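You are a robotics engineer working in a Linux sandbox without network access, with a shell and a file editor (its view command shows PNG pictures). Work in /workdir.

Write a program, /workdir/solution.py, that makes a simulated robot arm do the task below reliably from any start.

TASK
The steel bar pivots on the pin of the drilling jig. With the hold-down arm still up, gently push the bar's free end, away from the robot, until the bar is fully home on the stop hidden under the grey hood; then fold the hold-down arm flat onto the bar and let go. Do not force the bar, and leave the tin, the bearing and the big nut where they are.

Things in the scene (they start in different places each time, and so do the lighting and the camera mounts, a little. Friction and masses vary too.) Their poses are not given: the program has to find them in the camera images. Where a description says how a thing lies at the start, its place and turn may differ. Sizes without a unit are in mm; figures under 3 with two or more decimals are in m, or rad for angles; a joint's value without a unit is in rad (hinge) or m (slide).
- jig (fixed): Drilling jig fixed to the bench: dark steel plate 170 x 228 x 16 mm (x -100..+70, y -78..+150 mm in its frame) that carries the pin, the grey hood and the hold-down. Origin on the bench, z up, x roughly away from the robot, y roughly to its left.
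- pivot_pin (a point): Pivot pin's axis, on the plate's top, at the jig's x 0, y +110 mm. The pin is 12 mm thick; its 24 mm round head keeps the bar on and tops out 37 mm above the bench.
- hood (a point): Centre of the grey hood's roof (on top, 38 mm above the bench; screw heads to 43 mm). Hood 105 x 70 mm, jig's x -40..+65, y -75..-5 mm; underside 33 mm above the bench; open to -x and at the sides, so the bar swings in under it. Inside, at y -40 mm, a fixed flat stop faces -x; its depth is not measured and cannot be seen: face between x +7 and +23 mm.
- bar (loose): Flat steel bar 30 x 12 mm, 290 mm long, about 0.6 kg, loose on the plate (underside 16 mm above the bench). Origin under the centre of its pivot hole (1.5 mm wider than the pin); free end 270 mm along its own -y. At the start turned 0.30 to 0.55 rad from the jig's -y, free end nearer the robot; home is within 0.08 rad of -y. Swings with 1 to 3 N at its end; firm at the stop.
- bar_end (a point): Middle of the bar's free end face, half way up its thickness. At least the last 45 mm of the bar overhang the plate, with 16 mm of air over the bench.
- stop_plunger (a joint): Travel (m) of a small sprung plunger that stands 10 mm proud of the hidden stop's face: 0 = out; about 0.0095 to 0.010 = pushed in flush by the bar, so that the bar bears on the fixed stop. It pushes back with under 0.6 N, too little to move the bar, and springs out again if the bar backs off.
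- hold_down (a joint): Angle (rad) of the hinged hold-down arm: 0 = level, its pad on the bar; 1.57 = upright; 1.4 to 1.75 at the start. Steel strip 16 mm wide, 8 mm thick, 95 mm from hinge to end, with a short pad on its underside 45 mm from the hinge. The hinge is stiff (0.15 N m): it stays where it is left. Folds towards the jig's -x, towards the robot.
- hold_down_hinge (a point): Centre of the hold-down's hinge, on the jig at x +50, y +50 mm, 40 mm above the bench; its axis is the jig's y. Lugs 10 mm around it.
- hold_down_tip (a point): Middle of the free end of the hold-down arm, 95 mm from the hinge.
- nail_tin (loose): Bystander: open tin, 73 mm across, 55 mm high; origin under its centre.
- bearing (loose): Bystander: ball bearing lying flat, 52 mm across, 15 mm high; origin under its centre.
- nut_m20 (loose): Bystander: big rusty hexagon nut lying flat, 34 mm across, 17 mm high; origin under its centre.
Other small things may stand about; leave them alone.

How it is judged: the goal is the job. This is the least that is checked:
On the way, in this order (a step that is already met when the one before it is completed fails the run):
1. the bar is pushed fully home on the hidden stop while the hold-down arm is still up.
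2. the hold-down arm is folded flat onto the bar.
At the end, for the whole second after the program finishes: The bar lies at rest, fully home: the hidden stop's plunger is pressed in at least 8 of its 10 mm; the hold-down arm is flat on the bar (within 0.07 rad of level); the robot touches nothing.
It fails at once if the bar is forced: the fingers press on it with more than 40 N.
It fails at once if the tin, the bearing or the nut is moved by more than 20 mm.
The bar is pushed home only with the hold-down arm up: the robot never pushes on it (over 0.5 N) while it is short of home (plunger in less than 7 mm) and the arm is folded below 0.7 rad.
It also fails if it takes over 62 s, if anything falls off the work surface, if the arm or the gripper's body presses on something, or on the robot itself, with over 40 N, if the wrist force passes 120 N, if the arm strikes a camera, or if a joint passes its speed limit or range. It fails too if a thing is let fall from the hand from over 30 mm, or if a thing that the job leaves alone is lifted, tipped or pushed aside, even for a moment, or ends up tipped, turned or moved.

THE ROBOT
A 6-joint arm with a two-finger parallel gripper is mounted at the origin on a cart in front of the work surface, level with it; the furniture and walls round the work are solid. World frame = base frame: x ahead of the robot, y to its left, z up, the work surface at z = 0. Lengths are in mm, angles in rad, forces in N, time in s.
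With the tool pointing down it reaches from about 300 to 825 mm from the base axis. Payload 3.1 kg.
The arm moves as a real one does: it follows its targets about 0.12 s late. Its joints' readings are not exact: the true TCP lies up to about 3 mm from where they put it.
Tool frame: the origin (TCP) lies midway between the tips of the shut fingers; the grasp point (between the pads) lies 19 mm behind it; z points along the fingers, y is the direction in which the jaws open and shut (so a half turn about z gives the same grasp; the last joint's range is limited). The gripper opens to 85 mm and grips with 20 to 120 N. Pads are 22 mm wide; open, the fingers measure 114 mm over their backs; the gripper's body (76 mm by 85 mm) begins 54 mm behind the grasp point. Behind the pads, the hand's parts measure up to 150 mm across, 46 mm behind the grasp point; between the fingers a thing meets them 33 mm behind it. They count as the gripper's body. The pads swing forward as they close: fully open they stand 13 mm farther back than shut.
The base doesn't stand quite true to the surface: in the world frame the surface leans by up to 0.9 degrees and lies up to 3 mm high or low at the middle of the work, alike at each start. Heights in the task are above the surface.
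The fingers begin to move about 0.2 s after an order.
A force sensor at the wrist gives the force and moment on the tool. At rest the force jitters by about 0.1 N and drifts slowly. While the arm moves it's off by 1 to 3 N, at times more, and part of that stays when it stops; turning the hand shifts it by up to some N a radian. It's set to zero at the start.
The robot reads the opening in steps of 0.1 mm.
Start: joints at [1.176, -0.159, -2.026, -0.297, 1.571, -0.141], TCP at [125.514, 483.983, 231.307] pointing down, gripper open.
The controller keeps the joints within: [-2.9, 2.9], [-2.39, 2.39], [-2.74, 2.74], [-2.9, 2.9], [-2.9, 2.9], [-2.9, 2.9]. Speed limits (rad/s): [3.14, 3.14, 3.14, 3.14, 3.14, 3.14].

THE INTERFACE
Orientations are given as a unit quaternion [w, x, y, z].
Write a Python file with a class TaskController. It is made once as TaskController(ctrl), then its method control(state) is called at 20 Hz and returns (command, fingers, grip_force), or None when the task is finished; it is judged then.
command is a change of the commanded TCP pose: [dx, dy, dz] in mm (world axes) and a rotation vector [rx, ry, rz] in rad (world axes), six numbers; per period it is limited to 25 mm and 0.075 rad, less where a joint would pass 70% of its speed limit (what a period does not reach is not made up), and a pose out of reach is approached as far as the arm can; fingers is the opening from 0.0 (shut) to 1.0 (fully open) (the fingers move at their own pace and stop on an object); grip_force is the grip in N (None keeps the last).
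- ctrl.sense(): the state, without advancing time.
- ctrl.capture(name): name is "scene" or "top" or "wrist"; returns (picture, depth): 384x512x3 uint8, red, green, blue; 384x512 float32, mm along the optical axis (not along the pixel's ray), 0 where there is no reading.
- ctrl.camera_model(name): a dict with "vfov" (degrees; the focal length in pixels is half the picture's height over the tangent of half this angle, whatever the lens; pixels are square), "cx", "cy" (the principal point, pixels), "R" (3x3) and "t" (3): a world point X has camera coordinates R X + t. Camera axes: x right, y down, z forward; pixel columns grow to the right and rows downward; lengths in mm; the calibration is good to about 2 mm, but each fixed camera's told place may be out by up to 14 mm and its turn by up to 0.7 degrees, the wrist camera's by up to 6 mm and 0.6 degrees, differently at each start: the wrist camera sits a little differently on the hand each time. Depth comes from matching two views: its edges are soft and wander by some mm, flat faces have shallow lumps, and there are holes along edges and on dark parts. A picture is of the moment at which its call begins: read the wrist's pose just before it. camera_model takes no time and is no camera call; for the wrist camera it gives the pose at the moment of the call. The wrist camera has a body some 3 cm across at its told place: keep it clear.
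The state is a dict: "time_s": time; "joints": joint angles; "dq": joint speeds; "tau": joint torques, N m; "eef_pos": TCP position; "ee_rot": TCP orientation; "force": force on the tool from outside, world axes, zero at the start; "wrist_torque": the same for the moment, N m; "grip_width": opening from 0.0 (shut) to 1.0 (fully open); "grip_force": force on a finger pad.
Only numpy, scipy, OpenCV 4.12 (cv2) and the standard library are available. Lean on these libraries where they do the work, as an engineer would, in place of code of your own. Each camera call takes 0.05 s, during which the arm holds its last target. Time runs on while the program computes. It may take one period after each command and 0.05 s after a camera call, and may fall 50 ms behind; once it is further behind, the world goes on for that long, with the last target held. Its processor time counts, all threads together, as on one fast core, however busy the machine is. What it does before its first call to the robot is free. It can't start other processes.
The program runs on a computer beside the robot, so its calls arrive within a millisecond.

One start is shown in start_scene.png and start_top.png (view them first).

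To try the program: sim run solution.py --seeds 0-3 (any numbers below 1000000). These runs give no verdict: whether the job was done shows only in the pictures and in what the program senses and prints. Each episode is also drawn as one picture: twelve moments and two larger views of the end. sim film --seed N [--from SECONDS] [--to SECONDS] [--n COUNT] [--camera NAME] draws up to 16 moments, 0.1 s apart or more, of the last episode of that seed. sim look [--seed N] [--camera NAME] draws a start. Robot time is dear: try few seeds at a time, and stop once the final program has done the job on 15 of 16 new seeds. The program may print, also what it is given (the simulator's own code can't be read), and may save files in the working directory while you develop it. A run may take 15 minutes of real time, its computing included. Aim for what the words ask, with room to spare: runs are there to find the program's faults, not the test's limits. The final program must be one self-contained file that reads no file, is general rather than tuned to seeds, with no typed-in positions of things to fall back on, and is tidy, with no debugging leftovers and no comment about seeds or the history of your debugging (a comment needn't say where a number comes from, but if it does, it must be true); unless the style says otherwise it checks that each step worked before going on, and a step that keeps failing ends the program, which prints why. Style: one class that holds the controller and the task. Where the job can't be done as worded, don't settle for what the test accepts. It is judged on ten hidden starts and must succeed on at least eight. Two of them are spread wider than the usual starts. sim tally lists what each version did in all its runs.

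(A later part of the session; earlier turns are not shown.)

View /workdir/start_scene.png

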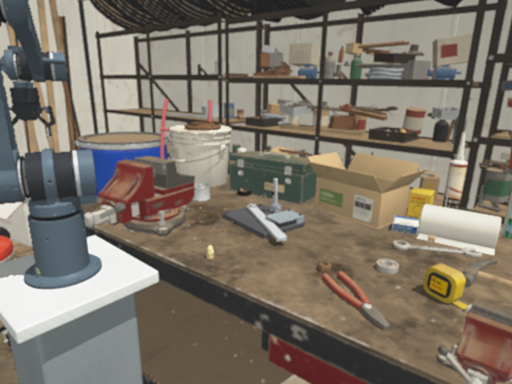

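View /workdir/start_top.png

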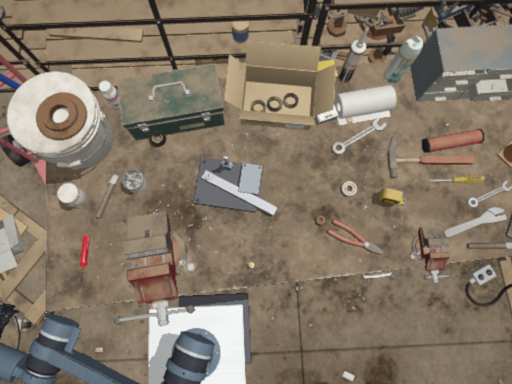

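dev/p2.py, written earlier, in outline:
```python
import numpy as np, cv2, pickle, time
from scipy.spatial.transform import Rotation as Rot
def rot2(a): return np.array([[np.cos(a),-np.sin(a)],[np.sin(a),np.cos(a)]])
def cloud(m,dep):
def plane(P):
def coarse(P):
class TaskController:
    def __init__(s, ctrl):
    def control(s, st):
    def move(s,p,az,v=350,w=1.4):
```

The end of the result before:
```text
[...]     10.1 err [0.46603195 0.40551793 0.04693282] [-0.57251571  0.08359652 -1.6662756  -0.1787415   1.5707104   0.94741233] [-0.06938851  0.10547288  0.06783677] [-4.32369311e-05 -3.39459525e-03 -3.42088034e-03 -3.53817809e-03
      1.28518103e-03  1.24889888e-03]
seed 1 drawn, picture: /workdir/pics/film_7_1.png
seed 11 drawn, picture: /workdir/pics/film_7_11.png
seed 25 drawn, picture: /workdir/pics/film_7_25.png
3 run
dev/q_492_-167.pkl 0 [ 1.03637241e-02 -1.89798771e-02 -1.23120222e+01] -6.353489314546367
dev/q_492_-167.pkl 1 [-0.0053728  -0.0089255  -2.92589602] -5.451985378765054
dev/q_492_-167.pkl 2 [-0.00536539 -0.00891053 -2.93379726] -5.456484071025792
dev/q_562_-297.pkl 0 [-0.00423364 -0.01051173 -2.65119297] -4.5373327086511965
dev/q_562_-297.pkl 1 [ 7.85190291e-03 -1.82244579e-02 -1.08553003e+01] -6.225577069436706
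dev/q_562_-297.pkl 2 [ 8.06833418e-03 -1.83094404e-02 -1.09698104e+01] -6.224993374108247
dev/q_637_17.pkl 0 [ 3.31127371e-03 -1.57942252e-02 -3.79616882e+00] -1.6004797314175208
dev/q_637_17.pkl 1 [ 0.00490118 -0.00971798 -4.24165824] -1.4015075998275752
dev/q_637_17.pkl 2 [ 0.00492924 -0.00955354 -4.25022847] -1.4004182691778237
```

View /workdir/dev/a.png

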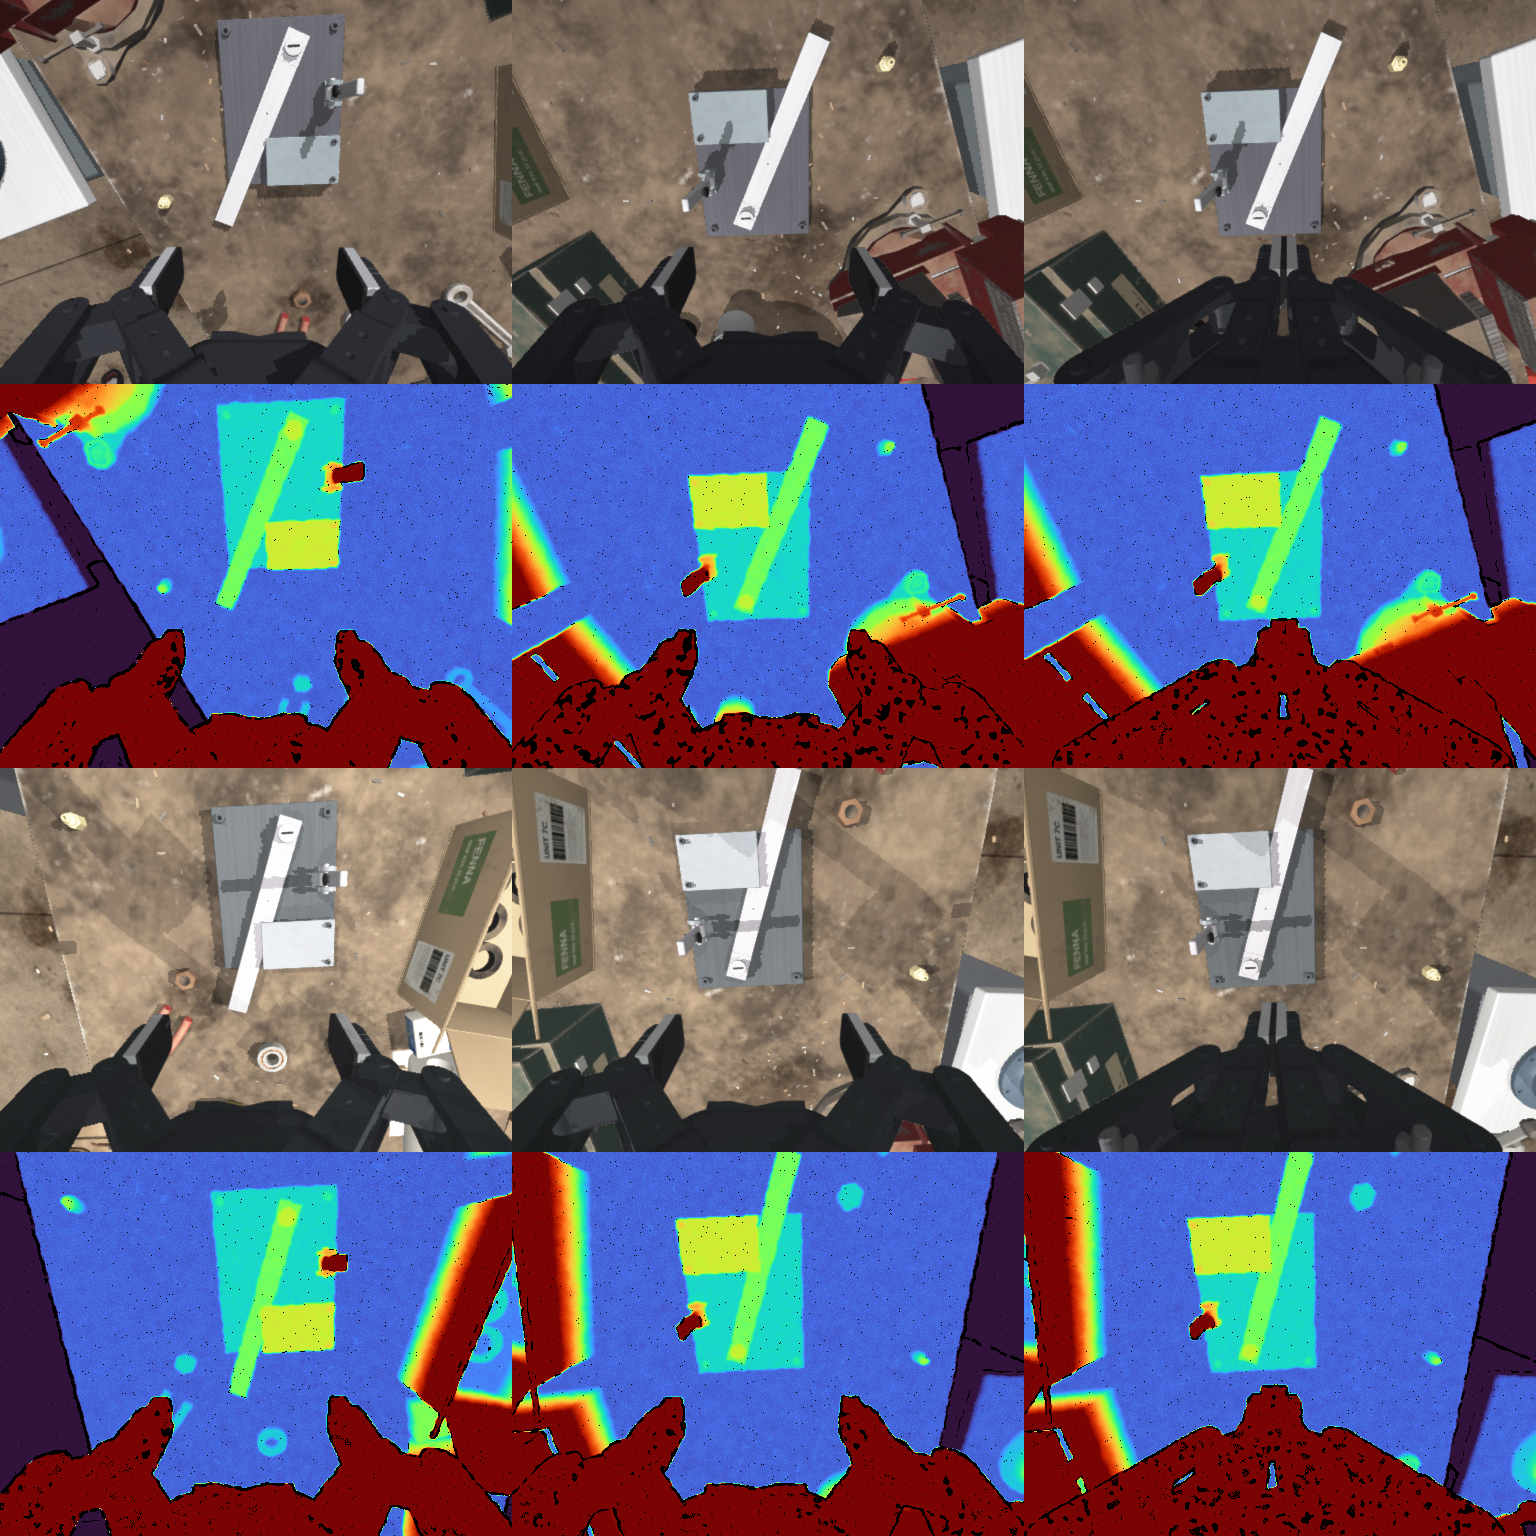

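```bash
cd /workdir; cat > dev/v3.py <<'E'
import pickle,glob,cv2,numpy as np,sys,time
sys.path.insert(0,'dev')
from p2 import *
from scipy.optimize import least_squares
from scipy.special import expit
def inside(q,b): return np.minimum(np.minimum(q[:,0]-b[0],b[1]-q[:,0]),np.minimum(q[:,1]-b[2],b[3]-q[:,1]))
def model(p,xy,soft):
    q=(xy-p[:2])@rot2(p[2]); b=(q-[0,110])@rot2(p[3])
    h=16*expit(inside(q,(-100,70,-78,150))/soft)
    h+=(28-h)*expit(inside(b,(-15,15,-270,20))/soft)
    h+=(38-h)*expit(inside(q,(-40,65,-75,-5))/soft)
    return h
for f in sorted(glob.glob('dev/q_*.pkl')):
    d=pickle.load(open(f,'rb'))
    m,im,dep,st=d[2]; R=Rot.from_quat(st['ee_rot'],scalar_first=True).as_matrix()
    T=(cloud(m,dep)-st['eef_pos'])@R; T=T[T[:,2]<20]
    print(f,'zmax',np.percentile(T[:,2],[99.5,99.9]))
    for z in range(5,-125,-10):
        k=abs(T[:,2]-z)<5
        if k.sum()>10: print(z,k.sum(),np.percentile(T[k,1],[1,99]).round(1),np.percentile(T[k,0],[50,99]).round(1))
    for k in ('top',0,1,2):
        m,im,dep=d[k][:3]; t=time.time()
        P=cloud(m,dep); P=P[np.linalg.norm(P[:,:2]-d['coarse'][:2],axis=1)<300]; c=plane(P); h=P[:,2]-P[:,:2]@c[:2]-c[2]
        q=(P[:,:2]-d['coarse'][:2])@rot2(d['coarse'][2]); kk=(inside(q,(-190,100,-190,180))>0)&(h<50)&(h>-10)
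        xy,h=P[kk,:2][::3],h[kk][::3]
        p=min((np.r_[d['coarse'],a] for a in np.arange(-.7,.2,.04)),key=lambda p:abs(model(p,xy,5)-h).sum())
        for soft in (5,1.5):
            p=least_squares(lambda p:model(p,xy,soft)-h,p,x_scale=[1,1,.01,.01],loss='soft_l1',f_scale=3,xtol=1e-4,ftol=1e-4).x
        print(k,p.round(3),abs(model(p,xy,1.5)-h).mean(),len(h),time.time()-t,[np.median(h[abs(model(p,xy,1.5)-z)<.3]).round(2) for z in(16,28,38)])
E
python3 dev/v3.py
```

View /workdir/pics/film_7_25.png

```text
dev/q_492_-167.pkl zmax [-6.84789104  4.42457455]
5 39 [-136.    97.8] [-4.1  5.1]
-5 209 [-56.8  45.8] [6.6 8. ]
-15 462 [-55.1  42.5] [4.4 8. ]
-25 558 [-45.3  55.8] [5. 8.]
-35 743 [-54.   48.8] [4.5 8.9]
-45 1751 [-40.8  42. ] [ 7.9 10.2]
-55 4416 [-39.1  41.7] [4.6 9.6]
-65 4430 [-48.4  50.3] [ 7.9 14. ]
-75 7795 [-54.   56.1] [ 7.7 14.2]
-85 9343 [-58.6  60.4] [ 8.1 14.7]
-95 1913 [-54.6  55.1] [15.8 17.3]
top [ 4.89583e+02 -1.65326e+02 -3.18000e-01 -4.09000e-01] 3.5432642652455764 2786 0.08472990989685059 [np.float64(14.94), np.float64(27.98), np.float64(36.8)]
0 [ 5.12963e+02 -1.69598e+02 -3.11000e-01 -4.22000e-01] 1.6869092817434224 15554 0.2522895336151123 [np.float64(16.11), np.float64(28.2), np.float64(38.12)]
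1 [ 5.08835e+02 -1.59063e+02 -3.09000e-01 -4.29000e-01] 1.363446363950749 15259 0.30593252182006836 [np.float64(16.03), np.float64(28.2), np.float64(38.15)]
2 [ 5.08713e+02 -1.58932e+02 -3.11000e-01 -4.27000e-01] 1.3864327924965747 15182 0.17511343955993652 [np.float64(16.11), np.float64(28.18), np.float64(38.2)]
dev/q_562_-297.pkl zmax [-8.49661928  3.93085949]
5 32 [-92.2 159.4] [-5.6  5.9]
-5 158 [-141.9   49.4] [7.8 9.5]
-15 432 [-58.2  45.1] [6.1 9.9]
-25 587 [-56.6  44.1] [ 5.9 10. ]
-35 731 [-53.3  62. ] [ 7.6 10. ]
-45 1477 [-64.6  44.1] [ 9.7 12.1]
-55 4563 [-42.8  35.4] [ 7.5 11.7]
-65 4025 [-55.   45.7] [ 9.7 15.6]
-75 8147 [-57.   49.7] [ 9.3 15.9]
-85 9843 [-62.9  56.3] [ 9.9 16. ]
-95 2762 [-62.7  55.9] [16.3 18.7]
top [ 5.67271e+02 -3.17707e+02  8.60000e-02 -3.14000e-01] 3.3654508365367306 2607 0.05236697196960449 [np.float64(15.95), np.float64(27.9), np.float64(37.98)]
0 [ 5.76457e+02 -3.14753e+02  9.80000e-02 -3.20000e-01] 1.300397826349708 15523 0.19895577430725098 [np.float64(16.14), np.float64(28.32), np.float64(38.26)]
1 [ 5.87914e+02 -3.13855e+02  9.80000e-02 -3.20000e-01] 1.285711246713344 15348 0.1872546672821045 [np.float64(16.09), np.float64(28.3), np.float64(38.26)]
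2 [ 5.88065e+02 -3.13814e+02  9.90000e-02 -3.23000e-01] 1.3385463677813694 15297 0.17597675323486328 [np.float64(16.17), np.float64(28.28), np.float64(38.28)]
dev/q_637_17.pkl zmax [-9.62359194  9.11354296]
5 32 [-66.9  84.8] [-1.1  6.1]
-5 127 [-24.1 129.5] [ 7.3 10.5]
-15 431 [-50.9  43.3] [ 8.1 10.7]
-25 608 [-52.9  49. ] [ 7.  10.6]
-35 767 [-48.7  40.4] [ 7.9 10.6]
-45 1383 [-47.9  44.9] [10.1 12.9]
-55 4740 [-42.2  34.7] [ 9.  12.6]
-65 4236 [-50.5  46.6] [10.6 16.6]
-75 8565 [-56.5  48.9] [10.4 16.9]
-85 11036 [-62.6  55.4] [10.9 17. ]
-95 4276 [-63.3  55.4] [16.7 19.8]
top [ 6.36866e+02  1.87850e+01  4.31000e-01 -4.23000e-01] 3.557147894713845 2614 0.04588961601257324 [np.float64(15.16), np.float64(27.4), np.float64(36.17)]
0 [ 6.46699e+02 -4.47000e-01  4.48000e-01 -4.17000e-01] 1.3594993997882452 15338 0.18997669219970703 [np.float64(16.0), np.float64(28.07), np.float64(37.84)]
1 [ 6.54377e+02  6.69400e+00  4.50000e-01 -4.19000e-01] 1.327711067925194 15231 0.17307543754577637 [np.float64(16.05), np.float64(28.15), np.float64(37.97)]
2 [ 6.54557e+02  6.69600e+00  4.51000e-01 -4.20000e-01] 1.347076968244649 15186 0.17102861404418945 [np.float64(16.0), np.float64(28.02), np.float64(37.97)]
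```

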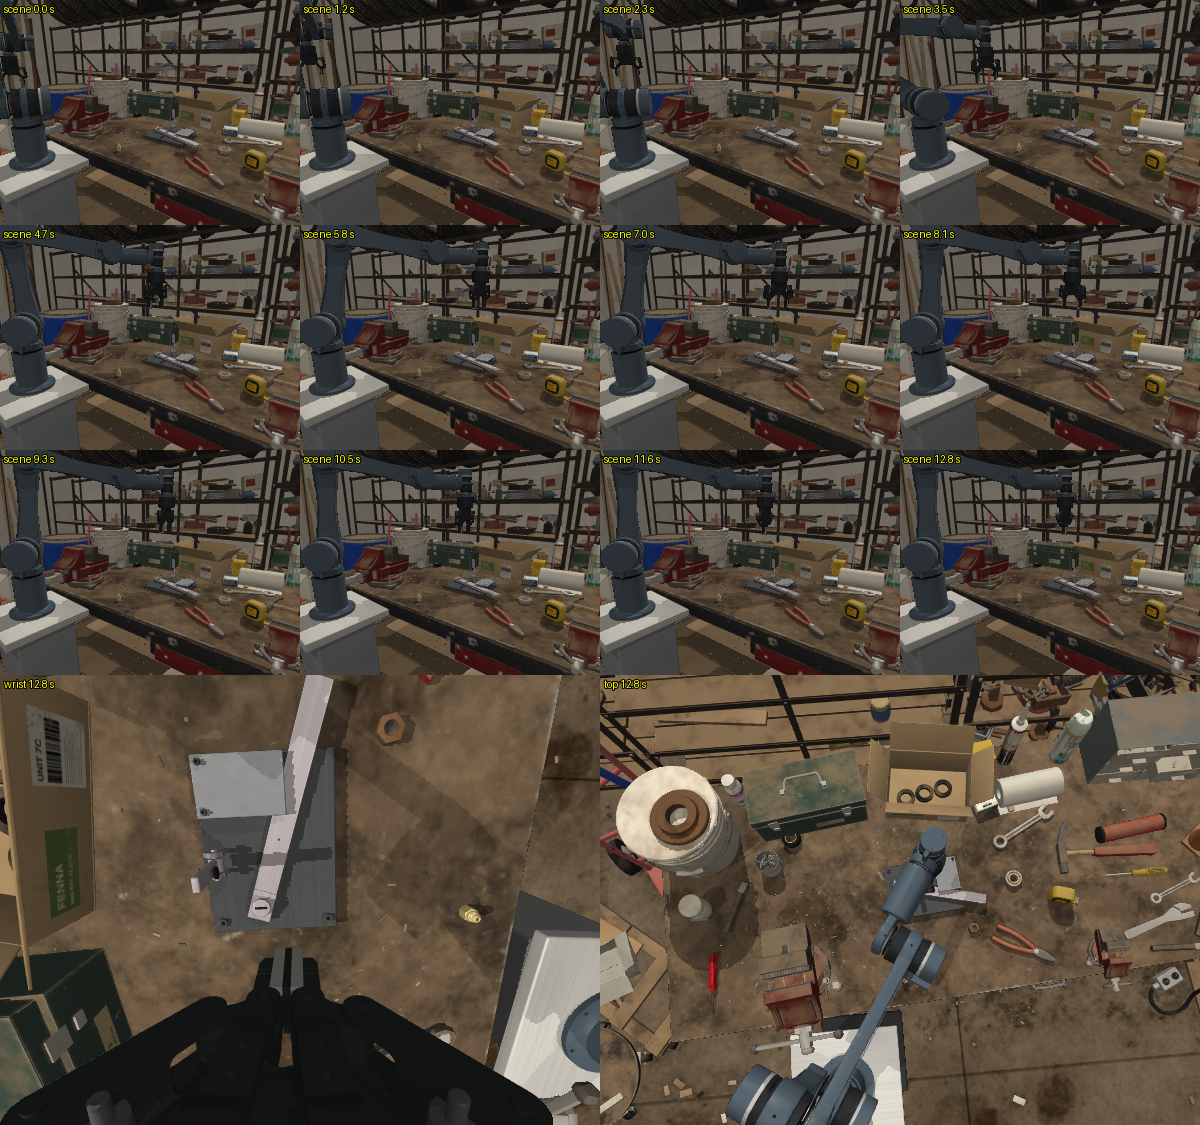

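```bash
cd /workdir; cat > solution.py <<'E'
"""Push the jig's bar home on its hidden stop, then fold the hold-down onto it.

The jig is found in the top camera's depth and measured with the wrist camera.
Both pushes are made with the shut fingertips and end on force; each is then
checked in a fresh wrist picture. Units: mm, rad, N, s. "Jig coordinates" are
x and y in the jig's frame and the height above the bench.
"""
from collections import deque, namedtuple

import cv2
import numpy as np
from scipy.optimize import least_squares
from scipy.spatial.transform import Rotation
from scipy.special import expit

DT = 0.05

# The jig. Rectangles are (x0, x1, y0, y1); the bar's is in the bar's own frame.
PLATE, PLATE_TOP = (-100, 70, -78, 150), 16.0
HOOD, HOOD_TOP = (-40, 65, -75, -5), 38.0
BAR, BAR_TOP = (-15, 15, -270, 20), 28.0
PIVOT = np.array([0.0, 110.0])
HOME_RANGE = 0.08               # home lies within this angle of the jig's -y
HINGE = np.array([50.0, 50.0, 40.0])
ARM_LENGTH, ARM_HALF_THICKNESS = 95.0, 4.0

# The shut hand as columns: (rectangle in the tool frame, height of its
# underside above the fingertips, extra room to leave around it).
FINGERS = (-11, 11, -14, 14)
HAND = ((FINGERS, 0, 0),
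        ((-20, 20, -42, 42), 38, 10),       # finger links
        ((-38, 38, -66, 66), 62, 12),       # knuckles and body
        ((38, 95, -20, 20), 125, 15))       # wrist camera
ROOM_WANTED = 10.0

TRAVEL_Z = 300.0                # clears everything between the start and the jig
HOVER_HEIGHT = 175.0            # clears the upright hold-down
PUSH_HEIGHT = 13.0              # fingertips above the bench while pushing the bar
PUSH_RADII = (250.0, 258.0, 242.0)
FOLD_RADIUS = 75.0
STAND_OFF = 9.0                 # gap to a thing while the fingers come down beside it
GRIP_FORCE = 60.0
BUMP_FORCE = 12.0               # on the way, this much means a collision
TOUCH_RISE = 3.0                # rise over the sliding force that marks a stop
SEAT_FORCE = 9.0                # far above the friction of bar or hinge
ATTEMPTS = 2

# One depth picture's result; `points` is its cloud in jig coordinates.
View = namedtuple("View", "origin yaw bar plane points")


class StepFailed(Exception):
    """A step did not work; the message says why."""


def rot2(angle):
    c, s = np.cos(angle), np.sin(angle)
    return np.array([[c, -s], [s, c]])


def inset(xy, rect):
    """How far each point lies inside a rectangle (negative outside)."""
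    x, y = xy[..., 0], xy[..., 1]
    return np.minimum(np.minimum(x - rect[0], rect[1] - x),
                      np.minimum(y - rect[2], rect[3] - y))


class TaskController:
    """The task is a generator that yields one command per control period."""

    def __init__(self, ctrl):
        self.ctrl = ctrl
        self.state = None
        self.target = None      # commanded TCP position
        self.heading = None     # commanded azimuth of the tool's x axis
        self.fingers = 1.0
        self.jig = None
        self.obstacles = None
        self.script = self.run()

    def control(self, state):
        self.state = state
        command = next(self.script, None)
        return None if command is None else (command, self.fingers, GRIP_FORCE)

    # ------------------------------------------------------------------ task

    def run(self):
        try:
            yield from self.take_over()
            yield from self.survey()
            home = yield from self.attempt("pushing the bar home", self.push_bar)
            yield from self.attempt("folding the hold-down", self.fold_arm, home)
            print("Done: the bar is home and the hold-down is flat on it.")
        except StepFailed as error:
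            print(f"Giving up: {error}.")

    def attempt(self, name, step, *args):
        for _ in range(ATTEMPTS):
            try:
                return (yield from step(*args))
            except StepFailed as error:
                print(f"Trouble {name}: {error}.")
            yield from self.look_again()
        raise StepFailed(f"{name} failed {ATTEMPTS} times")

    def take_over(self):
        """Let the arm settle, then set the tool plumb and rise."""
        yield from self.wait(0.6)
        tool = Rotation.from_quat(self.state["ee_rot"], scalar_first=True)
        axis = tool.as_matrix()[:, 0]
        self.target = np.array(self.state["eef_pos"], float)
        self.heading = np.arctan2(axis[1], axis[0])
        plumb = Rotation.from_euler("xz", [np.pi, self.heading])
        yield np.r_[0, 0, 0, (plumb * tool.inv()).as_rotvec()]

    def survey(self):
        """Measure the jig from two hand turns half a turn apart: the wrist
        camera's mounting error is opposite in the two and drops out of the mean."""
        cloud = self.cloud("top")
        top = self.jig = self.fit_jig(cloud, *self.search_jig(cloud))
        yield from self.move(np.r_[self.target[:2], TRAVEL_Z])
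        views = []
        for side in (1, -1):
            views.append((yield from self.look(side)))
        a, b = views
        if np.linalg.norm(a.origin - b.origin) > 30 or abs(a.bar - b.bar) > 0.04:
            raise StepFailed("the two wrist views of the jig disagree")
        self.jig = View(*[(p + q) / 2 for p, q in zip(a[:-1], b[:-1])], b.points)
        self.fingers = 0.0
        self.map_obstacles(top, views)
        print(f"Jig at {self.jig.origin.round(1)} turned {self.jig.yaw:.3f}; "
              f"bar at {self.jig.bar:.3f}; hold-down at {self.arm_angle():.2f}.")

    def push_bar(self):
        """Swing the bar onto the stop; returns the bar's angle there."""
        if self.arm_angle() < 1.0:
            raise StepFailed("the hold-down is not up")
        start = self.jig.bar
        slow_from = max(start, -HOME_RANGE - 0.025)
        last = HOME_RANGE + 0.05

        def tip(angle, radius, turn, gap=0.0):
            behind = BAR[0] - self.finger_reach(turn - angle) - gap
            return np.r_[PIVOT + rot2(angle) @ [behind, -radius], PUSH_HEIGHT]

        def arc(first, final, radius, turn):
            return [tip(a, radius, turn) for a in np.linspace(first, final, 8)]

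        radius, turn = self.choose(
            ((r, t), t, [tip(start, r, t, STAND_OFF)] + arc(start, HOME_RANGE, r, t))
            for t in (0.0, np.pi / 2, -np.pi / 2) for r in PUSH_RADII)
        yield from self.come_down(tip(start, radius, turn, STAND_OFF), turn)
        zero = yield from self.rest_force()
        try:
            yield from self.sweep(arc(start, slow_from, radius, turn), 35.0, zero)
            yield from self.press(arc(slow_from, last, radius, turn), [1, 0, 0], zero)
            angles = np.linspace(start - 0.1, last, 400)
            here = self.to_jig(self.state["eef_pos"])
            felt = min(angles, key=lambda a: np.linalg.norm(tip(a, radius, turn) - here))
        finally:
            yield from self.back_off([-1, 0, 0])
        yield from self.look_again()
        print(f"Bar stopped at {felt:.3f} by touch, lies at {self.jig.bar:.3f} by sight.")
        if abs(self.jig.bar) > HOME_RANGE + 0.02 or abs(self.jig.bar - felt) > 0.035:
            raise StepFailed("the bar does not lie where the stop was felt")
        return self.jig.bar

    def fold_arm(self, home):
        """Draw the hold-down over from behind and press it flat."""
        lean = max(0.0, -ARM_LENGTH * np.cos(self.arm_angle()))

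        def tip(angle, turn):
            c, s = np.cos(angle), np.sin(angle)
            return HINGE + [-FOLD_RADIUS * c + ARM_HALF_THICKNESS * s + self.finger_reach(turn),
                            0, FOLD_RADIUS * s + ARM_HALF_THICKNESS * c]

        def route(turn):
            arc = [tip(a, turn) for a in np.linspace(np.pi / 2, 0.17, 14)]
            return [arc[0] + [lean + STAND_OFF, 0, 0]] + arc

        turn = self.choose((t, t, route(t) + [tip(0.0, t)])
                           for t in (0.0, -np.pi / 2, np.pi / 2))
        path = route(turn)
        yield from self.come_down(path[0], turn)
        zero = yield from self.rest_force()
        try:
            yield from self.sweep(path, 40.0, zero)
            yield from self.press([np.r_[path[-1][:2], HINGE[2] - 8]], [0, 0, -1], zero)
        finally:
            yield from self.back_off([0, 0, 1])
        yield from self.look_again()
        angle = self.arm_angle()
        print(f"Hold-down at {angle:.3f}, bar at {self.jig.bar:.3f}.")
        if abs(angle) > 0.05:
            raise StepFailed("the hold-down is not flat")
        if self.jig.bar < home - 0.012:
            raise StepFailed("the bar has come off the stop")

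    # ---------------------------------------------------------------- seeing

    def cloud(self, camera):
        """A camera's depth picture as world points, without the robot's own hand."""
        model = self.ctrl.camera_model(camera)
        depth = self.ctrl.capture(camera)[1]
        hand = ((depth > 0) & (depth < 190)).astype(np.uint8)
        v, u = np.nonzero((depth > 0) & (cv2.dilate(hand, np.ones((15, 15))) == 0))
        focal = depth.shape[0] / 2 / np.tan(np.radians(model["vfov"]) / 2)
        rays = np.c_[(u - model["cx"]) / focal, (v - model["cy"]) / focal, np.ones(len(u))]
        return (rays * depth[v, u, None] - model["t"]) @ model["R"]

    @staticmethod
    def fit_bench(cloud):
        """The bench as z = a x + b y + c; returns (a, b, c)."""
        z, design = cloud[::7, 2], np.c_[cloud[::7, :2], np.ones(len(cloud[::7]))]
        counts, edges = np.histogram(z, np.arange(-40, 41, 4))
        plane = np.array([0, 0, edges[counts.argmax()] + 2.0])
        for tolerance in (10, 7, 5, 4, 3):
            near = np.abs(z - design @ plane) < tolerance
            plane = np.linalg.lstsq(design[near], z[near], rcond=None)[0]
        return plane

    def search_jig(self, cloud):
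        """Match plate and hood to a height map of the bench; returns (origin, yaw)."""
        cell, half, region = 5.0, 40, (150, 1000, -650, 550)
        cloud = cloud[inset(cloud, region) > 0]
        plane = self.fit_bench(cloud)
        height = np.clip(cloud[:, 2] - cloud[:, :2] @ plane[:2] - plane[2], -10, 50)
        bins = [np.arange(lo, hi + 1, cell) for lo, hi in (region[:2], region[2:])]
        total = np.histogram2d(cloud[:, 0], cloud[:, 1], bins, weights=height)[0]
        count = np.histogram2d(cloud[:, 0], cloud[:, 1], bins)[0]
        heights = (total / np.maximum(count, 1)).astype(np.float32)
        grid = np.moveaxis(np.mgrid[-half:half + 1, -half:half + 1], 0, -1) * cell
        matches = []
        for yaw in np.arange(-1.0, 1.01, 0.06):
            xy = grid @ rot2(yaw)
            template = self.jig_heights(xy, -0.42, 2.0).astype(np.float32)
            mask = (inset(xy, PLATE) > -25).astype(np.float32)
            cost = cv2.matchTemplate(heights, template, cv2.TM_SQDIFF, mask=mask)
            lowest, _, (col, row), _ = cv2.minMaxLoc(cost)
            matches.append((lowest / mask.sum(), row, col, yaw))
        _, row, col, yaw = min(matches)
        return np.array([bins[0][row + half], bins[1][col + half]]) + cell / 2, yaw

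    @staticmethod
    def jig_heights(xy, bar, blur):
        """Height of plate, bar and hood over points of the jig's frame."""
        height = PLATE_TOP * expit(inset(xy, PLATE) / blur)
        height += (BAR_TOP - height) * expit(inset((xy - PIVOT) @ rot2(bar), BAR) / blur)
        return height + (HOOD_TOP - height) * expit(inset(xy, HOOD) / blur)

    def fit_jig(self, cloud, origin, yaw):
        """Fit the jig's pose and the bar's angle to a cloud, from a rough pose."""
        plane = self.fit_bench(cloud[np.linalg.norm(cloud[:, :2] - origin, axis=1) < 320])
        height = cloud[:, 2] - cloud[:, :2] @ plane[:2] - plane[2]
        near = inset((cloud[:, :2] - origin) @ rot2(yaw), (-190, 100, -190, 180)) > 0
        used = np.flatnonzero(near & (height > -10) & (height < 50))
        if len(used) < 1500:
            raise StepFailed("too few depth readings around the jig")
        used = used[::max(1, len(used) // 9000)]
        xy, seen = cloud[used, :2], height[used]

        def misfit(p, blur):
            return self.jig_heights((xy - p[:2]) @ rot2(p[2]), p[3], blur) - seen

        pose = min((np.r_[origin, yaw, bar] for bar in np.arange(-0.8, 0.2, 0.05)),
                   key=lambda p: np.abs(misfit(p, 5.0)).sum())
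        for blur in (5.0, 1.5):
            pose = least_squares(misfit, pose, args=(blur,), x_scale=[1, 1, 0.01, 0.01],
                                 loss="soft_l1", f_scale=3.0, xtol=1e-6, ftol=1e-4).x
        points = np.c_[(cloud[:, :2] - pose[:2]) @ rot2(pose[2]), height]
        on_jig = inset(points[used], PLATE) > 0
        if on_jig.sum() < 500 or np.median(np.abs(misfit(pose, 1.5)[on_jig])) > 4.5:
            raise StepFailed("nothing in the picture fits the jig's shape")
        return View(pose[:2], pose[2], pose[3], plane, points)

    def look(self, side):
        """Measure the jig from above, with the camera on its +y or -y side."""
        centre = self.to_world([-30, 0, 0])[:2]
        heading = self.feasible(self.jig.yaw, centre, spare=np.pi / 2) + side * np.pi / 2
        yield from self.move(np.r_[centre - rot2(heading) @ [30, 0], TRAVEL_Z], heading)
        yield from self.wait(0.4)
        return self.fit_jig(self.cloud("wrist"), self.jig.origin, self.jig.yaw)

    def look_again(self):
        """Rise clear and see how bar and hold-down lie now."""
        hover = self.to_world(np.r_[self.to_jig(self.target)[:2], HOVER_HEIGHT])
        if hover[2] > self.target[2]:
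            yield from self.move(hover)
        view = yield from self.look(1 if self.heading > self.jig.yaw + 0.5 else -1)
        self.jig = self.jig._replace(bar=view.bar, points=view.points)

    def arm_angle(self):
        """The hold-down's angle in the latest view, from the points near its free end."""
        x, y, z = (self.jig.points - HINGE).T
        radius = np.hypot(x, z)
        end = (np.abs(y) < 5) & (z > -6) & (radius > 75) & (radius < ARM_LENGTH + 5)
        if end.sum() < 12:
            raise StepFailed("the hold-down cannot be seen")
        angle = np.median(np.arctan2(z[end], -x[end]))
        return angle - ARM_HALF_THICKNESS * np.cos(angle) / np.median(radius[end])

    def map_obstacles(self, top, views):
        """All that stands around the jig: tall things from the top camera,
        low ones from the wrist camera."""
        points = np.vstack([top.points[top.points[:, 2] > 40]]
                           + [v.points[(v.points[:, 2] > 6) & (v.points[:, 2] < 60)]
                              for v in views])
        off_bar = inset((points[:, :2] - PIVOT) @ rot2(self.jig.bar), BAR) < -9
        around = (inset(points, PLATE) < -15) & (inset(points, PLATE) > -250)
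        cells = np.round(points[off_bar & around] / 4)
        self.obstacles = np.unique(cells, axis=0) * 4

    # -------------------------------------------------------------- planning

    def to_world(self, point):
        xy = self.jig.origin + rot2(self.jig.yaw) @ np.asarray(point)[:2]
        return np.r_[xy, point[2] + self.jig.plane @ np.r_[xy, 1]]

    def to_jig(self, point):
        return np.r_[(point[:2] - self.jig.origin) @ rot2(self.jig.yaw),
                     point[2] - self.jig.plane @ np.r_[point[:2], 1]]

    @staticmethod
    def feasible(heading, place, spare=0.0):
        """The nearest heading that keeps the last joint inside its range at a place."""
        neutral = np.arctan2(place[1], place[0]) - 0.15
        return np.clip(heading, neutral - 2.7 + spare, neutral + 2.7 - spare)

    @staticmethod
    def finger_reach(turn):
        """How far the fingertips reach from the TCP at an angle to the tool's x."""
        return FINGERS[1] * abs(np.cos(turn)) + FINGERS[3] * abs(np.sin(turn))

    def room(self, path, turn):
        """Least distance between the hand and the obstacles along a path."""
        least = np.inf
        for point in path:
            offset = self.obstacles - point
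            xy = offset[:, :2] @ rot2(turn)
            for rect, underside, extra in HAND:
                gap = np.maximum(-inset(xy, rect), underside - offset[:, 2]) - extra
                least = min(least, gap.min(initial=np.inf))
        return least

    def choose(self, options):
        """Of (choice, hand turn, path) options: the first with room to spare,
        else the roomiest."""
        best, best_room = None, -np.inf
        for choice, turn, path in options:
            heading = self.jig.yaw + turn
            if abs(self.feasible(heading, self.to_world(path[0])) - heading) > 0.25:
                continue
            room = self.room(path, turn)
            if room >= ROOM_WANTED:
                return choice
            if room > best_room:
                best, best_room = choice, room
        if best_room < 0:
            raise StepFailed("there is no room for the hand")
        return best

    # ---------------------------------------------------------------- moving

    def step_to(self, position, heading=None):
        """The command that brings the target to a position and heading."""
        heading = self.heading if heading is None else heading
        command = np.r_[position - self.target, 0, 0, heading - self.heading]
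        self.target, self.heading = np.array(position, float), heading
        return command

    def wait(self, seconds):
        for _ in range(round(seconds / DT)):
            yield np.zeros(6)

    def rest_force(self):
        yield from self.wait(0.3)
        readings = []
        for _ in range(3):
            yield np.zeros(6)
            readings.append(self.state["force"])
        return np.mean(readings, axis=0)

    def move(self, goal, heading=None, speed=400.0):
        """Move smoothly through free space, swinging about the robot's base."""
        def polar(p, h):
            return np.array([np.hypot(p[0], p[1]), np.arctan2(p[1], p[0]), p[2], h])

        start = polar(self.target, self.heading)
        change = polar(goal, self.heading if heading is None else heading) - start
        length = np.linalg.norm(change[:3] * [1, start[0] + max(change[0], 0), 1])
        seconds = np.pi / 2 * max(length / speed, abs(change[3]) / 1.4,
                                  abs(change[3] - change[1]) / 1.8)
        zero = np.array(self.state["force"])
        for phase in np.linspace(0, np.pi, int(seconds / DT) + 6)[1:]:
            r, azimuth, z, h = start + change * (1 - np.cos(phase)) / 2
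            yield self.step_to(np.array([r * np.cos(azimuth), r * np.sin(azimuth), z]), h)
            if np.linalg.norm(self.state["force"] - zero) > 1.5 * BUMP_FORCE:
                yield self.step_to(self.state["eef_pos"])
                raise StepFailed("the hand bumped into something")

    def come_down(self, point, turn):
        """Bring the fingertips straight down to a point of the jig's frame."""
        goal = self.to_world(point)
        heading = self.feasible(self.jig.yaw + turn, goal)
        yield from self.move(np.r_[goal[:2], TRAVEL_Z - 50], heading)
        yield from self.move(goal + [0, 0, 32], speed=300.0)
        zero = yield from self.rest_force()
        # A target that the arm could not follow is lost: take up the difference.
        if np.linalg.norm(self.state["eef_pos"] - self.target) > 2.5:
            self.target = np.array(self.state["eef_pos"], float)
        if self.state["grip_width"] > 0.05:
            raise StepFailed("the fingers did not shut")
        yield from self.sweep([point], 35.0, zero, limit=BUMP_FORCE / 2)

    def waypoints(self, path, speed):
        """World targets, one per period, from the present one along a jig-frame path."""
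        corners = np.array([self.target] + [self.to_world(p) for p in path])
        along = np.r_[0, np.cumsum(np.linalg.norm(np.diff(corners, axis=0), axis=1))]
        marks = np.linspace(0, along[-1], int(along[-1] / (speed * DT)) + 2)[1:]
        return np.column_stack([np.interp(marks, along, c) for c in corners.T])

    def sweep(self, path, speed, zero, limit=BUMP_FORCE):
        """Follow a path on which only light forces are expected."""
        for point in self.waypoints(path, speed):
            yield self.step_to(point)
            if np.linalg.norm(self.state["force"] - zero) > limit:
                yield self.step_to(self.state["eef_pos"])
                raise StepFailed("the fingers met something firm too early")

    def press(self, path, direction, zero):
        """Creep along a path until something holds firm against SEAT_FORCE."""
        direction = np.r_[rot2(self.jig.yaw) @ direction[:2], direction[2]]
        recent = deque(maxlen=20)
        fast, slow = 3, 1
        points, index, stride = self.waypoints(path, 2.0), 0, fast
        while index < len(points):
            yield self.step_to(points[index])
            force = (zero - self.state["force"]) @ direction
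            recent.append(force)
            if force > SEAT_FORCE:
                yield from self.wait(0.3)
                force = (zero - self.state["force"]) @ direction
                if force > 0.8 * SEAT_FORCE:
                    return
            stride = slow if force > np.median(recent) + TOUCH_RISE else fast
            index += stride
        raise StepFailed("no firm stop was felt")

    def back_off(self, direction):
        """Take the fingertips gently off what they press on."""
        here = self.to_jig(self.target)
        for distance, speed in ((3, 12.0), (10, 35.0)):
            for point in self.waypoints([here + distance * np.array(direction)], speed):
                yield self.step_to(point)
E
cat > dev/wrap.py <<'E'
import sys,pickle,numpy as np
sys.path.insert(0,'/workdir')
import solution
class TaskController(solution.TaskController):
    log=None
    def control(s,st):
        if s.log is None: s.log=[]
        r=super().control(st)
        g=s.script; names=[]
        while g is not None and hasattr(g,'gi_code'): names.append(g.gi_code.co_name); g=g.gi_yieldfrom
        s.log.append((st['time_s'],st['eef_pos'],None if s.target is None else s.target.copy(),st['force'],'/'.join(names[1:]),st['joints']))
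        if r is None: pickle.dump((s.log,tuple(s.jig),s.obstacles),open('/workdir/dev/log_%d_%d.pkl'%tuple(s.jig.origin),'wb'))
        return r
    def room(s,path,turn):
        r=super().room(path,turn); print('  room %.2f %.1f'%(turn,r)); return r
    def press(s,*a):
        yield from super().press(*a); print('  pressed at',s.state['time_s'],s.to_jig(s.state['eef_pos']).round(1),s.state['force'].round(1))
E
sim run dev/wrap.py --seeds 1,25
```

```text
seed 1: ran (42.22 s, 0.92 s of it while the program computed)
  peaks (forces smoothed over 0.04 s; joint_speed as a share of its limit): {'wrist_N': 15.69, 'joint_speed': 0.45}
  printed:
    Jig at [650.6   3. ] turned 0.451; bar at -0.418; hold-down at 1.50.
      room 0.00 -7.0
      room 0.00 -11.6
      room 0.00 -4.4
      room 1.57 11.0
      pressed at 24.0167 [ -36.  -139.1   12.5] [-11.3   1.7   6.1]
    Bar stopped at -0.027 by touch, lies at -0.016 by sight.
      room 0.00 12.0
      pressed at 37.2667 [-12.2  49.9  41.9] [-10.4  -2.5  12.2]
    Hold-down at -0.011, bar at -0.020.
    Done: the bar is home and the hold-down is flat on it.
seed 25: ran (40.67 s, 1.12 s of it while the program computed)
  peaks (forces smoothed over 0.04 s; joint_speed as a share of its limit): {'wrist_N': 15.39, 'joint_speed': 0.44}
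  printed:
    Jig at [ 581.9 -314.4] turned 0.099; bar at -0.321; hold-down at 1.49.
      room 0.00 8.9
      room 0.00 5.0
      room 0.00 16.8
      pressed at 21.6833 [ -40.8 -130.    12.4] [-11.2   7.6   6.9]
    Bar stopped at -0.058 by touch, lies at -0.050 by sight.
      room 0.00 32.0
      pressed at 35.6333 [-12.7  49.   45. ] [-10.2   1.7  11.3]
    Hold-down at -0.012, bar at -0.054.
    Done: the bar is home and the hold-down is flat on it.
seed 1 drawn, picture: /workdir/pics/film_9_1.png
seed 25 drawn, picture: /workdir/pics/film_9_25.png
2 run
```

View /workdir/pics/film_9_1.png

```bash
cd /workdir; cat > dev/pl.py <<'E'
import pickle,glob,sys,numpy as np,cv2
sys.path.insert(0,'.')
from solution import rot2
for f in sys.argv[1:]:
    log,jig,obs=pickle.load(open(f,'rb')); o,yaw,bar,pl,_=jig; print(f)
    J=lambda p:np.r_[(p[:2]-o)@rot2(yaw),p[2]-pl@np.r_[p[:2],1]]
    last=None
    for i,(t,p,tg,F,n,q) in enumerate(log):
        near=any('back_off' in l[4] for l in log[max(i-8,0):i+22]) and ('press' in n or 'back' in n)
        if n!=last or (near and i%2==0) or (('press' in n or 'sweep' in n) and i%8==0):
            if tg is not None: print('%.2f'%t,n.replace('attempt/',''),J(p).round(1),(J(tg)-J(p)).round(1),np.r_[F[:2]@rot2(yaw),F[2]].round(1))
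        last=n
E
python3 dev/pl.py dev/log_581*
```

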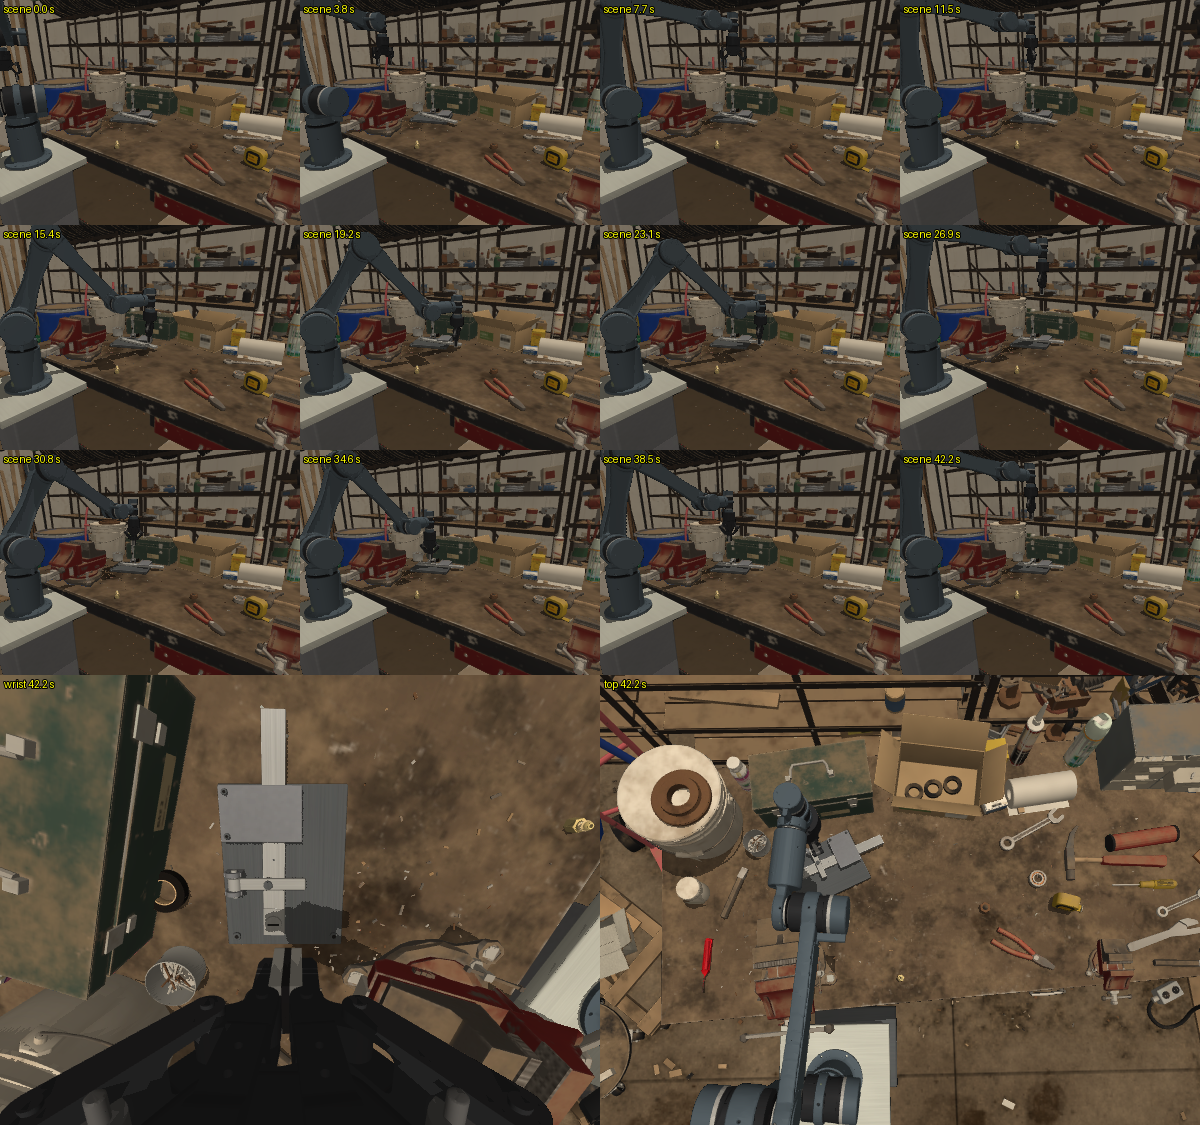

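```text
dev/log_581_-314.pkl
0.60 take_over [-377.3  836.2  239.9] [0. 0. 0.] [ 0.2 -0.  -0.1]
0.65 survey/move [-377.3  836.2  239.9] [0.  0.  1.8] [ 0.   0.2 -0.1]
2.06 survey/look/move [-375.1  839.3  306.9] [-2.  -3.2  6.9] [ 0.3 -0.9  2.1]
7.11 survey/look/wait [-40.6 -28.2 306.4] [-2.9 -4.8 -5.2] [-0.2 -0.  -0.1]
7.51 survey/look/move [-41.3 -29.4 306.4] [-2.1 -3.5 -5.2] [0.1 0.2 0.2]
11.31 survey/look/wait [-40.3  27.7 307.1] [-2.5 -0.7 -5.1] [-0.3  0.1  0.1]
11.71 push_bar/come_down/move [-40.6  30.3 307.4] [-2.3 -3.5 -5.5] [0.1 0.1 0.2]
15.13 push_bar/come_down/rest_force/wait [-110.4 -104.7   55.8] [ -2.7  -2.7 -10.8] [ 0.1  0.1 -0.2]
15.43 push_bar/come_down/rest_force [-110.7 -104.4   51.1] [-2.4 -3.  -6.1] [-0.   0.   0.3]
15.58 push_bar/come_down/sweep [-110.9 -104.2   50.7] [-0.1 -0.1 -1.7] [-0.   0.   0.3]
15.88 push_bar/come_down/sweep [-111.5 -104.6   43.6] [-0.1 -0.7 -4.9] [-0.2  0.1  0.3]
16.28 push_bar/come_down/sweep [-112.3 -105.7   29.9] [-0.1 -0.7 -4.9] [-0.1  0.3  0.3]
16.68 push_bar/rest_force/wait [-113.1 -106.9   16.2] [-0.  -0.5 -3.2] [-0.1  0.6  0.4]
16.98 push_bar/rest_force [-113.4 -107.2   12.5] [ 0.2 -0.3  0.5] [-0.1  0.2  0.1]
17.13 push_bar/sweep [-113.4 -107.2   12.6] [ 1.9 -0.8  0.4] [-0.1  0.1  0.1]
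17.48 push_bar/sweep [-107.6 -110.6   11.7] [ 7.4 -1.6  1.3] [-0.4  0.6 -0.4]
17.88 push_bar/sweep [ -93.  -115.3   12.3] [ 5.6 -2.2  0.7] [-0.8  0.2 -0.5]
18.28 push_bar/sweep [ -79.6 -119.9   12.4] [ 5.3 -2.1  0.6] [-0.3  0.4 -0.5]
18.68 push_bar/sweep [ -66.4 -124.1   12.5] [ 5.3 -1.7  0.5] [-0.9  0.4 -0.5]
18.98 push_bar/press/press [ -56.3 -126.7   12.5] [ 3.8 -1.2  0.5] [-0.7  1.3 -0.2]
19.08 push_bar/press/press [ -53.4 -127.2   12.6] [ 1.5 -0.7  0.4] [-0.6  0.6  0.1]
19.48 push_bar/press/press [ -50.6 -127.9   12.5] [ 1.1 -0.5  0.5] [-1.1  1.2  0. ]
19.88 push_bar/press/press [ -48.3 -128.4   12.5] [ 1.  -0.5  0.5] [-0.9  1.2 -0.1]
20.28 push_bar/press/press [ -45.9 -128.8   12.5] [ 1.  -0.5  0.5] [-0.7  0.9 -0.3]
20.68 push_bar/press/press [ -43.7 -129.4   12.6] [ 1.2 -0.3  0.4] [-0.9  0.9 -0. ]
20.78 push_bar/press/press [ -43.1 -129.5   12.6] [ 1.2 -0.3  0.4] [-0.9  0.9 -0.3]
20.88 push_bar/press/press [ -42.5 -129.6   12.6] [ 1.1 -0.3  0.4] [-1.2  1.  -0.1]
20.98 push_bar/press/press [ -41.9 -129.7   12.5] [ 1.1 -0.3  0.5] [-1.1  1.  -0.1]
21.08 push_bar/press/press [ -41.4 -129.7   12.5] [ 1.2 -0.4  0.5] [-2.   1.6  0.6]
21.18 push_bar/press/press [ -41.1 -129.9   12.4] [ 1.3 -0.3  0.6] [-5.3  4.1  2.8]
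21.28 push_bar/press/press [ -41.  -130.    12.4] [ 1.4 -0.2  0.6] [-7.8  6.3  5.2]
21.38 push_bar/press/press/wait [ -40.9 -130.    12.4] [ 1.4 -0.2  0.6] [-9.2  7.8  6.3]
21.48 push_bar/press/press/wait [ -40.9 -130.    12.3] [ 1.4 -0.2  0.7] [-10.3   8.5   7. ]
21.58 push_bar/press/press/wait [ -40.8 -130.    12.4] [ 1.4 -0.2  0.6] [-10.4   8.6   7.1]
21.68 push_bar/back_off [ -40.8 -130.    12.4] [ 0.9 -0.2  0.6] [-10.4   8.6   6.9]
21.78 push_bar/back_off [ -40.8 -130.    12.4] [-0.1 -0.2  0.6] [-10.3   8.6   7.1]
21.88 push_bar/back_off [ -40.8 -130.    12.4] [-1.1 -0.2  0.6] [-10.5   8.7   7.1]
21.98 push_bar/back_off [ -40.8 -130.    12.4] [-3.  -0.2  0.6] [-10.3   8.6   7.1]
22.08 push_bar/back_off [ -40.9 -129.9   12.3] [-5.8 -0.3  0.7] [-8.1  6.2  7.1]
22.18 push_bar/back_off [ -42.3 -129.    10.4] [-7.1 -1.2  2.6] [ 0.3 -0.2 -0.3]
22.23 push_bar/look_again/move [ -44. -128.    9.] [-5.4 -2.2  5.4] [ 0.1  0.1 -0.7]
23.08 push_bar/look_again/look/move [ -49.9 -129.   165. ] [ 0.5 -0.9 10.2] [0.4 0.2 0.1]
25.08 push_bar/look_again/look/wait [-30.6  26.1 303.3] [ 0.6  3.9 -1.2] [ 0.3  0.3 -0.1]
25.48 fold_arm/come_down/move [-29.9  29.5 303.3] [ 0.1  0.5 -1.3] [-0.1  0.   0.2]
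28.43 fold_arm/come_down/rest_force/wait [ 74.6  49.4 154.2] [-0.6  0.6 -7.2] [ 0.1 -0.2 -0.3]
28.73 fold_arm/come_down/rest_force [ 74.3  49.9 147.7] [-0.3  0.1 -0.7] [-0.   0.1  0.1]
28.88 fold_arm/come_down/sweep [ 74.   50.1 147.2] [-0.  -0.1 -1.8] [-0.1  0.2  0.1]
29.23 fold_arm/come_down/sweep [ 73.8  50.2 138.3] [ 0.2 -0.2 -4.8] [ 0.1  0.5 -0.1]
29.63 fold_arm/come_down/sweep [ 73.8  50.2 124.9] [ 0.2 -0.2 -4.8] [ 0.5 -0.2  0.2]
29.83 fold_arm/rest_force/wait [ 73.9  50.3 118.2] [ 0.1 -0.3 -3.2] [0.4 0.  0.2]
30.13 fold_arm/rest_force [ 73.9  50.3 114.6] [ 0.1 -0.3  0.4] [-0.1  0.   0. ]
30.28 fold_arm/sweep [ 73.9  50.3 114.6] [-1.9 -0.3  0.4] [-0.  -0.1  0. ]
30.43 fold_arm/sweep [ 72.2  51.4 111.8] [-6.  -1.4  3.2] [ 0.1 -0.3  0.7]
30.83 fold_arm/sweep [ 57.7  52.6 113.2] [-7.2 -2.6  1.1] [ 2.1 -0.1 -1.6]
31.23 fold_arm/sweep [ 42.5  52.9 112.1] [-7.3 -2.9 -1.6] [ 2.  -0.6 -1.3]
31.63 fold_arm/sweep [ 27.   51.3 106.6] [-6.  -1.3 -3. ] [1.7 2.2 1. ]
32.03 fold_arm/sweep [13.2 50.1 97.7] [-4.4 -0.1 -3.8] [1.4 1.7 1.2]
32.43 fold_arm/sweep [ 2.2 50.  86.7] [-3.5 -0.  -5. ] [2.  0.7 0.6]
32.83 fold_arm/sweep [-6.  49.4 75.8] [-2.6  0.6 -8. ] [-0.5  0.9  2.5]
33.18 fold_arm/press/press [-11.8  49.3  60.5] [-0.4  0.7 -4. ] [-0.4  0.6  1.7]
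33.23 fold_arm/press/press [-12.3  49.3  58.6] [ 0.1  0.7 -2.3] [-0.1  0.3  1.1]
33.63 fold_arm/press/press [-13.2  49.2  54.2] [ 0.9  0.8 -0.4] [-0.8  0.7  1.8]
34.03 fold_arm/press/press [-13.3  49.1  51.9] [ 1.   0.9 -0.4] [-1.   0.8  1.7]
34.43 fold_arm/press/press [-13.3  48.9  49.5] [ 1.   1.1 -0.4] [-1.4  0.8  1.7]
34.63 fold_arm/press/press [-13.3  48.8  48.3] [ 1.   1.2 -0.5] [-1.1  0.7  1.8]
34.73 fold_arm/press/press [-13.3  48.8  47.7] [ 1.1  1.2 -0.4] [-1.2  0.8  1.9]
34.83 fold_arm/press/press [-13.3  48.8  47.1] [ 1.1  1.2 -0.5] [-1.2  0.7  1.9]
34.93 fold_arm/press/press [-13.3  48.7  46.5] [ 1.1  1.3 -0.5] [-1.3  0.8  1.7]
35.03 fold_arm/press/press [-13.3  48.8  45.9] [ 1.1  1.2 -0.5] [-1.6 -0.2  1.5]
35.13 fold_arm/press/press [-13.   49.   45.5] [ 0.7  1.  -0.7] [-1.3 -1.   1.7]
35.23 fold_arm/press/press [-12.7  49.1  45.1] [ 0.5  0.9 -0.9] [-3.  -0.8  3.6]
35.33 fold_arm/press/press/wait [-12.7  49.1  45. ] [ 0.4  0.9 -0.9] [-7.8  1.4  9.2]
35.43 fold_arm/press/press/wait [-12.7  49.   45. ] [ 0.4  1.  -0.8] [-9.9  2.7 11.4]
35.53 fold_arm/press/press/wait [-12.7  49.   45. ] [ 0.4  1.  -0.8] [-10.    2.6  11.4]
35.63 fold_arm/back_off [-12.7  49.   45. ] [ 0.4  1.  -0.2] [-10.    2.7  11.3]
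35.73 fold_arm/back_off [-12.7  49.   45. ] [0.4 1.  1. ] [-10.    2.7  11.3]
35.83 fold_arm/back_off [-12.7  49.   45. ] [0.4 1.  2.2] [-9.9  2.6 11.4]
35.93 fold_arm/back_off [-12.7  49.   45. ] [0.4 1.  5. ] [-9.9  2.7 11.4]
36.03 fold_arm/back_off [-12.8  49.4  45.1] [0.6 0.6 7.7] [ 1.2 -2.6  2.5]
36.13 fold_arm/look_again/move [-13.7  51.4  45.4] [ 1.4 -1.4 10.3] [ 0.2 -0.1 -0.8]
36.83 fold_arm/look_again/look/move [-12.8  51.2 163.9] [ 0.6 -1.3 11.3] [0.7 0.8 1.7]
38.83 fold_arm/look_again/look/wait [-28.3  33.8 299. ] [-1.7 -3.8  3.1] [-0.4  0.3  0.8]
39.23  [-30.   30.6 301.3] [-0.  -0.6  0.8] [-0.   0.1  0.1]
```

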